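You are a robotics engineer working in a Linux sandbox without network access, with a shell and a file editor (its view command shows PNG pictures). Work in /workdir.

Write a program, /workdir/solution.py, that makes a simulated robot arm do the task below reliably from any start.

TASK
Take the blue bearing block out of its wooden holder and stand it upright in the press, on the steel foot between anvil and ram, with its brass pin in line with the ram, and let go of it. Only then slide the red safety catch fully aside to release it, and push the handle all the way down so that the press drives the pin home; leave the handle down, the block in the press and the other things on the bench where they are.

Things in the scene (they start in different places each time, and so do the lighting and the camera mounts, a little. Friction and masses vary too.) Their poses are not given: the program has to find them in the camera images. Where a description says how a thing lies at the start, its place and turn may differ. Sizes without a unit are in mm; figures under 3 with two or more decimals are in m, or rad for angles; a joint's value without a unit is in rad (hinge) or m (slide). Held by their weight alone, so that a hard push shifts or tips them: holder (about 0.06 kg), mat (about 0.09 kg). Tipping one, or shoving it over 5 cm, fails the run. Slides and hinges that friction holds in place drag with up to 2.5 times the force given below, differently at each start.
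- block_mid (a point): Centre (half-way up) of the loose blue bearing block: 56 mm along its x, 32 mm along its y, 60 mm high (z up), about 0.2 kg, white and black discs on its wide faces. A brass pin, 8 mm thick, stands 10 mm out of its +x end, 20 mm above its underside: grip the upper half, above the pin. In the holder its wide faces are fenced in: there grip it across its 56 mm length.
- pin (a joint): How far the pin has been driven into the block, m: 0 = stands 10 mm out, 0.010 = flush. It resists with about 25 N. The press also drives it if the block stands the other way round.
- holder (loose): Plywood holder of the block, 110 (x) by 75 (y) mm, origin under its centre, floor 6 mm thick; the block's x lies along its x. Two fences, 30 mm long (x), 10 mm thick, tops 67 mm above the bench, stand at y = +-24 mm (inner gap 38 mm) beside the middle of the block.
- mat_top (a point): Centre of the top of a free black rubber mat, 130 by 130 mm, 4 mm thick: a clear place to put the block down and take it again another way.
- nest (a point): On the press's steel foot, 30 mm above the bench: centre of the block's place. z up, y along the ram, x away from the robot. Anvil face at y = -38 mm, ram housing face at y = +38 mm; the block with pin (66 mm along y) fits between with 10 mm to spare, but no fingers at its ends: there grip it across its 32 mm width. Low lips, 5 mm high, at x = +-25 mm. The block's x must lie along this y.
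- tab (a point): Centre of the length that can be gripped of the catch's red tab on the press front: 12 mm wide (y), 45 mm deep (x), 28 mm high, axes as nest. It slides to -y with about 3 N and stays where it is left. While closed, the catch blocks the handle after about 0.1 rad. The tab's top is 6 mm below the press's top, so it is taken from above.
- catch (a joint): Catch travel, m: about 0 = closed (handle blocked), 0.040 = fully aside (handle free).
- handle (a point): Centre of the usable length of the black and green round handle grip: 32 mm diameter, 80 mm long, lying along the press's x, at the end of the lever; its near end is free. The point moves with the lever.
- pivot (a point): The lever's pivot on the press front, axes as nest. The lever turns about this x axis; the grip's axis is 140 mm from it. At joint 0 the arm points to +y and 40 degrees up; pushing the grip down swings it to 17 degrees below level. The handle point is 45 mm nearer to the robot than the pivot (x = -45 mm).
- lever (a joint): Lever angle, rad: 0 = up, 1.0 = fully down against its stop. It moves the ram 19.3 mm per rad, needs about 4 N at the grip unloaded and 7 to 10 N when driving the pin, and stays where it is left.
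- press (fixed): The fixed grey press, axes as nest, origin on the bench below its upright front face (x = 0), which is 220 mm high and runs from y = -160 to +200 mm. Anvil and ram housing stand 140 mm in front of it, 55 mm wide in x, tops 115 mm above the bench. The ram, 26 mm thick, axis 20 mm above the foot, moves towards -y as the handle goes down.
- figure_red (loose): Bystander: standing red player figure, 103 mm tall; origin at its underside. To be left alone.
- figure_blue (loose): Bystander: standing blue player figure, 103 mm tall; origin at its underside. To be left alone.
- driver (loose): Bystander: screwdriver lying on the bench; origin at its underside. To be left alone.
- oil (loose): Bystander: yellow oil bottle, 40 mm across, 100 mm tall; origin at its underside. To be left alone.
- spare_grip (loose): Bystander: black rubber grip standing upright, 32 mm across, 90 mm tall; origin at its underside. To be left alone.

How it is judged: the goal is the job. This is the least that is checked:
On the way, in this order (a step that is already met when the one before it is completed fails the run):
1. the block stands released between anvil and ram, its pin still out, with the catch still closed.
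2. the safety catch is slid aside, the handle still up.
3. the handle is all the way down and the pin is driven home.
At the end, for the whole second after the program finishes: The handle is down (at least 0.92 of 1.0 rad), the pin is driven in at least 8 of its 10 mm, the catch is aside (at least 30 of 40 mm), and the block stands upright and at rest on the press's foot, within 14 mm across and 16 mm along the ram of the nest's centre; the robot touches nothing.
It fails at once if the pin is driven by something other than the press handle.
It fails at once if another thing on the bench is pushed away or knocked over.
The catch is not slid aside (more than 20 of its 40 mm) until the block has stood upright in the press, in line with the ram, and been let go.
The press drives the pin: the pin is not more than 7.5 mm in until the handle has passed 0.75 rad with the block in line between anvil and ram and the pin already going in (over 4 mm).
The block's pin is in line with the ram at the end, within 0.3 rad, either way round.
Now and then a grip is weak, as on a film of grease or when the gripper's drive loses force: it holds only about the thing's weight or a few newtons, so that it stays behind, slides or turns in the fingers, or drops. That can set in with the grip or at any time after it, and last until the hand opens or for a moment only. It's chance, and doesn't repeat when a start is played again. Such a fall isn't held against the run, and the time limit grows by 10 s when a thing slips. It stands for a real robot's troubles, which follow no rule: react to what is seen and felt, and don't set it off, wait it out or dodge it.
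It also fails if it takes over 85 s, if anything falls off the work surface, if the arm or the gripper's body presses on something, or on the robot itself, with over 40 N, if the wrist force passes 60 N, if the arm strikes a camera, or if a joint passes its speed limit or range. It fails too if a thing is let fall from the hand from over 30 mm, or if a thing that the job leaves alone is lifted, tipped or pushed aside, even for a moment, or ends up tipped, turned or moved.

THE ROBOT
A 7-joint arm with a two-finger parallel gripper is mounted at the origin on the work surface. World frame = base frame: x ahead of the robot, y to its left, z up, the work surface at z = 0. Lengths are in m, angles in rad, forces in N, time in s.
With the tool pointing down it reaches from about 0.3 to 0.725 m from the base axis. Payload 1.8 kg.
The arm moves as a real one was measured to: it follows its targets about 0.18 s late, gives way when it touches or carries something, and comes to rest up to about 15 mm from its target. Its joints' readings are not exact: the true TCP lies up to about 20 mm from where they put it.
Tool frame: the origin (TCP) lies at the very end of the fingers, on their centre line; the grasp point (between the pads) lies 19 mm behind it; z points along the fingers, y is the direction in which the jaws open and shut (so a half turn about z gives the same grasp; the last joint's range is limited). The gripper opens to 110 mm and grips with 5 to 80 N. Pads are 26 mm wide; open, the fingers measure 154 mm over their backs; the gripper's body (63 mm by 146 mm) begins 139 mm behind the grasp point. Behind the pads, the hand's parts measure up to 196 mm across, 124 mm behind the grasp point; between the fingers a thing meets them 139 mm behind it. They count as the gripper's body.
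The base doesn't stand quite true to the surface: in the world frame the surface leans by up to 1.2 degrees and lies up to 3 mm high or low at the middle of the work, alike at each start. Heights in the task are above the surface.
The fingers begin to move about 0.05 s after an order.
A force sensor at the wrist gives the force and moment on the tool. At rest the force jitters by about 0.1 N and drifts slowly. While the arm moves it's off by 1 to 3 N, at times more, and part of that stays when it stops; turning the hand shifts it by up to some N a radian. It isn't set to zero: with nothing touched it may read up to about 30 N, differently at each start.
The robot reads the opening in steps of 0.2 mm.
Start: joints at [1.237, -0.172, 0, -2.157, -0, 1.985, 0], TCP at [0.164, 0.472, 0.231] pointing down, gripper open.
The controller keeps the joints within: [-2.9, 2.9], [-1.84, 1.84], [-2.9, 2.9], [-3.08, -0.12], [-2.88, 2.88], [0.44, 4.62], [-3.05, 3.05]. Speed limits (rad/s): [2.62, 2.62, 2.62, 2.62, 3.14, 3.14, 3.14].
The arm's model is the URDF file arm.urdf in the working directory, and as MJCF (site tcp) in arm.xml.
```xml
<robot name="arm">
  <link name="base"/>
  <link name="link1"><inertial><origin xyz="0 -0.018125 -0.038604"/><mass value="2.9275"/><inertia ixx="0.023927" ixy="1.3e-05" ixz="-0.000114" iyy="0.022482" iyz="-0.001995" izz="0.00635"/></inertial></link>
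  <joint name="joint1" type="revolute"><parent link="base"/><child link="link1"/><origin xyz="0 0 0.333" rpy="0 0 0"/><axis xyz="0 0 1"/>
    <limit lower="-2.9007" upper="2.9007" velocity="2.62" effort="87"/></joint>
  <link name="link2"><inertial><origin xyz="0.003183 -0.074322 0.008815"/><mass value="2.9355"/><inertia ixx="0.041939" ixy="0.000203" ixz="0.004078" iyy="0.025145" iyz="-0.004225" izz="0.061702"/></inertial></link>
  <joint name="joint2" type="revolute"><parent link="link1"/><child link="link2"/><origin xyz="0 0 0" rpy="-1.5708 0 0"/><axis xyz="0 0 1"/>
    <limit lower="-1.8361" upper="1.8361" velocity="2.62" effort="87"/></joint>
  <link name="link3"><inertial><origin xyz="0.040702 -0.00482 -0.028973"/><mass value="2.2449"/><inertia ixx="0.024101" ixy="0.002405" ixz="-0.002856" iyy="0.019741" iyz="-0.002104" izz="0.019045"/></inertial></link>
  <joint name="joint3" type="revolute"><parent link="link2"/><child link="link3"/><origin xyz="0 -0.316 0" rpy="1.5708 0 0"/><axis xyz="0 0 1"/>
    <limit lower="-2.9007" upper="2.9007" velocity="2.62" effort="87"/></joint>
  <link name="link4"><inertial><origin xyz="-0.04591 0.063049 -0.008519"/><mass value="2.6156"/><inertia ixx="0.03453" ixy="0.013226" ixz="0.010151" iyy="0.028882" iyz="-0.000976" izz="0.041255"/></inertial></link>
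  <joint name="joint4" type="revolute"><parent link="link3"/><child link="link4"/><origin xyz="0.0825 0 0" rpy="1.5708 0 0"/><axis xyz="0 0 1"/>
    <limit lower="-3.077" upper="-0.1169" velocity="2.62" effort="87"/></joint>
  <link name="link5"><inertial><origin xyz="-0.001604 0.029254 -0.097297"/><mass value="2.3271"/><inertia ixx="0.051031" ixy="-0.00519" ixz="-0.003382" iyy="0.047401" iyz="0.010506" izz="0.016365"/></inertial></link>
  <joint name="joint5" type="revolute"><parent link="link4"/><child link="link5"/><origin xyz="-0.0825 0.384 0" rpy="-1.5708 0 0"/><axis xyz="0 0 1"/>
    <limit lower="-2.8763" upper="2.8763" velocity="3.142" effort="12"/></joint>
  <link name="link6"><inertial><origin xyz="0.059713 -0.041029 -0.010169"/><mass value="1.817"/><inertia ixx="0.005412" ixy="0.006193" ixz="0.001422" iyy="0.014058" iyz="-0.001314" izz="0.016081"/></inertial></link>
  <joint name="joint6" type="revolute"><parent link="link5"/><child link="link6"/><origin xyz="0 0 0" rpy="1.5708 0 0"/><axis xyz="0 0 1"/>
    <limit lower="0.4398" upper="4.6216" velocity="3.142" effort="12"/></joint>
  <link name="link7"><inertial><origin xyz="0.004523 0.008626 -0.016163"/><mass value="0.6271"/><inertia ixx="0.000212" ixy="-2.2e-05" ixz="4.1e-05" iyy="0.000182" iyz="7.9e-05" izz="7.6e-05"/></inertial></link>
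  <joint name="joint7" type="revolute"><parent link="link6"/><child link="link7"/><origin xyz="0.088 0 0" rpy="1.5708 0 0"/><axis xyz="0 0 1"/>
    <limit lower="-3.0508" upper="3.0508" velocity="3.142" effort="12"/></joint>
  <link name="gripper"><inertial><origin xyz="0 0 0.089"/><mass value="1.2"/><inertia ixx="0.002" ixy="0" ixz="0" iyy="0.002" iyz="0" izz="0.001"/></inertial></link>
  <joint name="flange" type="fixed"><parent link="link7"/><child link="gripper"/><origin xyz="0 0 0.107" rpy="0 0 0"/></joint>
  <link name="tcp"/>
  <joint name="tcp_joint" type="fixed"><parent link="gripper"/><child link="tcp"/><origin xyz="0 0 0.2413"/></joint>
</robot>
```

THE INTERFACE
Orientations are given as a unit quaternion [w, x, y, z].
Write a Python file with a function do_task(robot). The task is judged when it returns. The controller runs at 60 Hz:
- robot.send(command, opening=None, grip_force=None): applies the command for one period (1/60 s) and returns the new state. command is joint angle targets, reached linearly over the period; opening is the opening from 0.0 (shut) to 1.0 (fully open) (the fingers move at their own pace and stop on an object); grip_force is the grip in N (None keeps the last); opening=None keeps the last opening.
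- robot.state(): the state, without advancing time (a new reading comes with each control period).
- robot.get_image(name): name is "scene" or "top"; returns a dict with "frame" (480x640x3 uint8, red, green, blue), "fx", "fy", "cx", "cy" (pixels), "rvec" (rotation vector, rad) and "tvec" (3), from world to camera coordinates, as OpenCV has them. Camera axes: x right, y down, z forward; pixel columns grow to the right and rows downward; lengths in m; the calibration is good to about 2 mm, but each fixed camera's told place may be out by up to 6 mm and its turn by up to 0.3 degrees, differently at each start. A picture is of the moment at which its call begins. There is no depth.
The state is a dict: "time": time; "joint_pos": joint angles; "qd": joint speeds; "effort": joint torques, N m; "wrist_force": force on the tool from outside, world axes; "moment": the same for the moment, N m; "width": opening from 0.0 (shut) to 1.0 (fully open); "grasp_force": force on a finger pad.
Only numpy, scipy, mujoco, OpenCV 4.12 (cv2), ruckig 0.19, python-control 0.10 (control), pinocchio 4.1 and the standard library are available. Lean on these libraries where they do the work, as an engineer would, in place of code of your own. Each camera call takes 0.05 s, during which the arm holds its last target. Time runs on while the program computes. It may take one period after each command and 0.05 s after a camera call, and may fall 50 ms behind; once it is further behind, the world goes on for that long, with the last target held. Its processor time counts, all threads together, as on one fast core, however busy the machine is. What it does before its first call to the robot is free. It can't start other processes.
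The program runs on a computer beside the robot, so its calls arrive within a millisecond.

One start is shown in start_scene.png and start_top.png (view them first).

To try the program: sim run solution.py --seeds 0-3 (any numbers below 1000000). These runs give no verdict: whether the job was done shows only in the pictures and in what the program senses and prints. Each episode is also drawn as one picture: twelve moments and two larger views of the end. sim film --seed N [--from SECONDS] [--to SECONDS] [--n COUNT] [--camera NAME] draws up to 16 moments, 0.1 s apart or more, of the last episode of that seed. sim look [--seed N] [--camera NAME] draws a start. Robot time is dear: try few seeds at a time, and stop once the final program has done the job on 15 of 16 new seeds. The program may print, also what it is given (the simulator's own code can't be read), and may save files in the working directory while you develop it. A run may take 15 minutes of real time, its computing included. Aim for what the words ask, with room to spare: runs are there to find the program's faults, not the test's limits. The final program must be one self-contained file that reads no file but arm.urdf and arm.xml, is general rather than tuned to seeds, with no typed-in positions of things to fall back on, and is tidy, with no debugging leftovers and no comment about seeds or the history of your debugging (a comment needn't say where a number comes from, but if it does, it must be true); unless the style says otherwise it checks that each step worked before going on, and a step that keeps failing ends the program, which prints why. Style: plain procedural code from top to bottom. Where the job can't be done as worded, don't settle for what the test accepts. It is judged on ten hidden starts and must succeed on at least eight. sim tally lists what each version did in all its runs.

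```bash
cd /workdir; ls -la; cat arm.xml; sim --help; nproc
```

View /workdir/start_scene.png

View /workdir/start_top.png

```text
total 800
drwxr-xr-x  3 agent agent   4096 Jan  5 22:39 .
drwxr-xr-x 23 root  root    4096 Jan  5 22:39 ..
-rw-r--r--  1 agent agent   3548 Jan  1  1970 arm.urdf
-rw-r--r--  1 agent agent   2522 Jan  1  1970 arm.xml
drwxr-xr-x  2 agent agent   4096 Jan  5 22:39 pics
-rw-r--r--  1 agent agent 424167 Jan  1  1970 start_scene.png
-rw-r--r--  1 agent agent 368861 Jan  1  1970 start_top.png
<mujoco model="arm">
  <compiler angle="radian" eulerseq="XYZ"/>
  <worldbody>
    <body name="link1" pos="0 0 0.333" euler="0 0 0">
      <joint name="joint1" axis="0 0 1" range="-2.9007 2.9007" armature="0.0803"/>
      <inertial pos="0 -0.018125 -0.038604" mass="2.9275" fullinertia="0.023927 0.022482 0.00635 1.3e-05 -0.000114 -0.001995"/>
      <body name="link2" pos="0 0 0" euler="-1.5708 0 0">
        <joint name="joint2" axis="0 0 1" range="-1.8361 1.8361" armature="0.0133"/>
        <inertial pos="0.003183 -0.074322 0.008815" mass="2.9355" fullinertia="0.041939 0.025145 0.061702 0.000203 0.004078 -0.004225"/>
        <body name="link3" pos="0 -0.316 0" euler="1.5708 0 0">
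          <joint name="joint3" axis="0 0 1" range="-2.9007 2.9007" armature="0.0404"/>
          <inertial pos="0.040702 -0.00482 -0.028973" mass="2.2449" fullinertia="0.024101 0.019741 0.019045 0.002405 -0.002856 -0.002104"/>
          <body name="link4" pos="0.0825 0 0" euler="1.5708 0 0">
            <joint name="joint4" axis="0 0 1" range="-3.077 -0.1169" armature="0.0903"/>
            <inertial pos="-0.04591 0.063049 -0.008519" mass="2.6156" fullinertia="0.03453 0.028882 0.041255 0.013226 0.010151 -0.000976"/>
            <body name="link5" pos="-0.0825 0.384 0" euler="-1.5708 0 0">
              <joint name="joint5" axis="0 0 1" range="-2.8763 2.8763" armature="0.109"/>
              <inertial pos="-0.001604 0.029254 -0.097297" mass="2.3271" fullinertia="0.051031 0.047401 0.016365 -0.00519 -0.003382 0.010506"/>
              <body name="link6" pos="0 0 0" euler="1.5708 0 0">
                <joint name="joint6" axis="0 0 1" range="0.4398 4.6216" armature="0.0854"/>
                <inertial pos="0.059713 -0.041029 -0.010169" mass="1.817" fullinertia="0.005412 0.014058 0.016081 0.006193 0.001422 -0.001314"/>
                <body name="link7" pos="0.088 0 0" euler="1.5708 0 0">
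                  <joint name="joint7" axis="0 0 1" range="-3.0508 3.0508" armature="0.0305"/>
                  <inertial pos="0.004523 0.008626 -0.016163" mass="0.6271" fullinertia="0.000212 0.000182 7.6e-05 -2.2e-05 4.1e-05 7.9e-05"/>
                  <body name="gripper" pos="0 0 0.107" euler="0 0 0">
                    <inertial pos="0 0 0.089" mass="1.2" diaginertia="0.002 0.002 0.001"/>
                    <site name="tcp" pos="0 0 0.2413"/>
                  </body>
                </body>
              </body>
            </body>
          </body>
        </body>
      </body>
    </body>
  </worldbody>
</mujoco>usage: sim [-h] {run,look,film,tally} ...

positional arguments:
  {run,look,film,tally}

options:
  -h, --help            show this help message and exit
4
```

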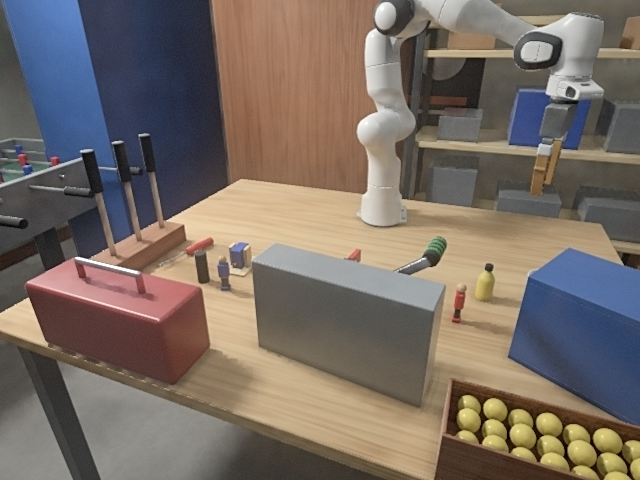

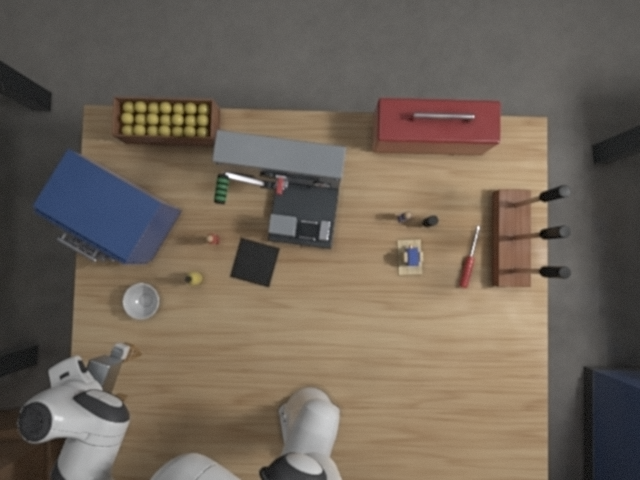

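```bash
cd /workdir; for c in run look film tally; do sim $c --help; done; ls pics; sim tally; python3 -c "import matplotlib; print('mpl')"; python3 --version
```

```text
usage: sim run [-h] [--seeds SEEDS] [--film] program

positional arguments:
  program

options:
  -h, --help     show this help message and exit
  --seeds SEEDS
  --film
usage: sim look [-h] [--seed SEED] [--camera CAMERA]

options:
  -h, --help       show this help message and exit
  --seed SEED
  --camera CAMERA
usage: sim film [-h] [--seed SEED] [--from START] [--to STOP] [--n N]
                [--camera CAMERA]

options:
  -h, --help       show this help message and exit
  --seed SEED
  --from START
  --to STOP
  --n N
  --camera CAMERA
usage: sim tally [-h] [program]

positional arguments:
  program

options:
  -h, --help  show this help message and exit
no runs yet
mpl
Python 3.13.15
```

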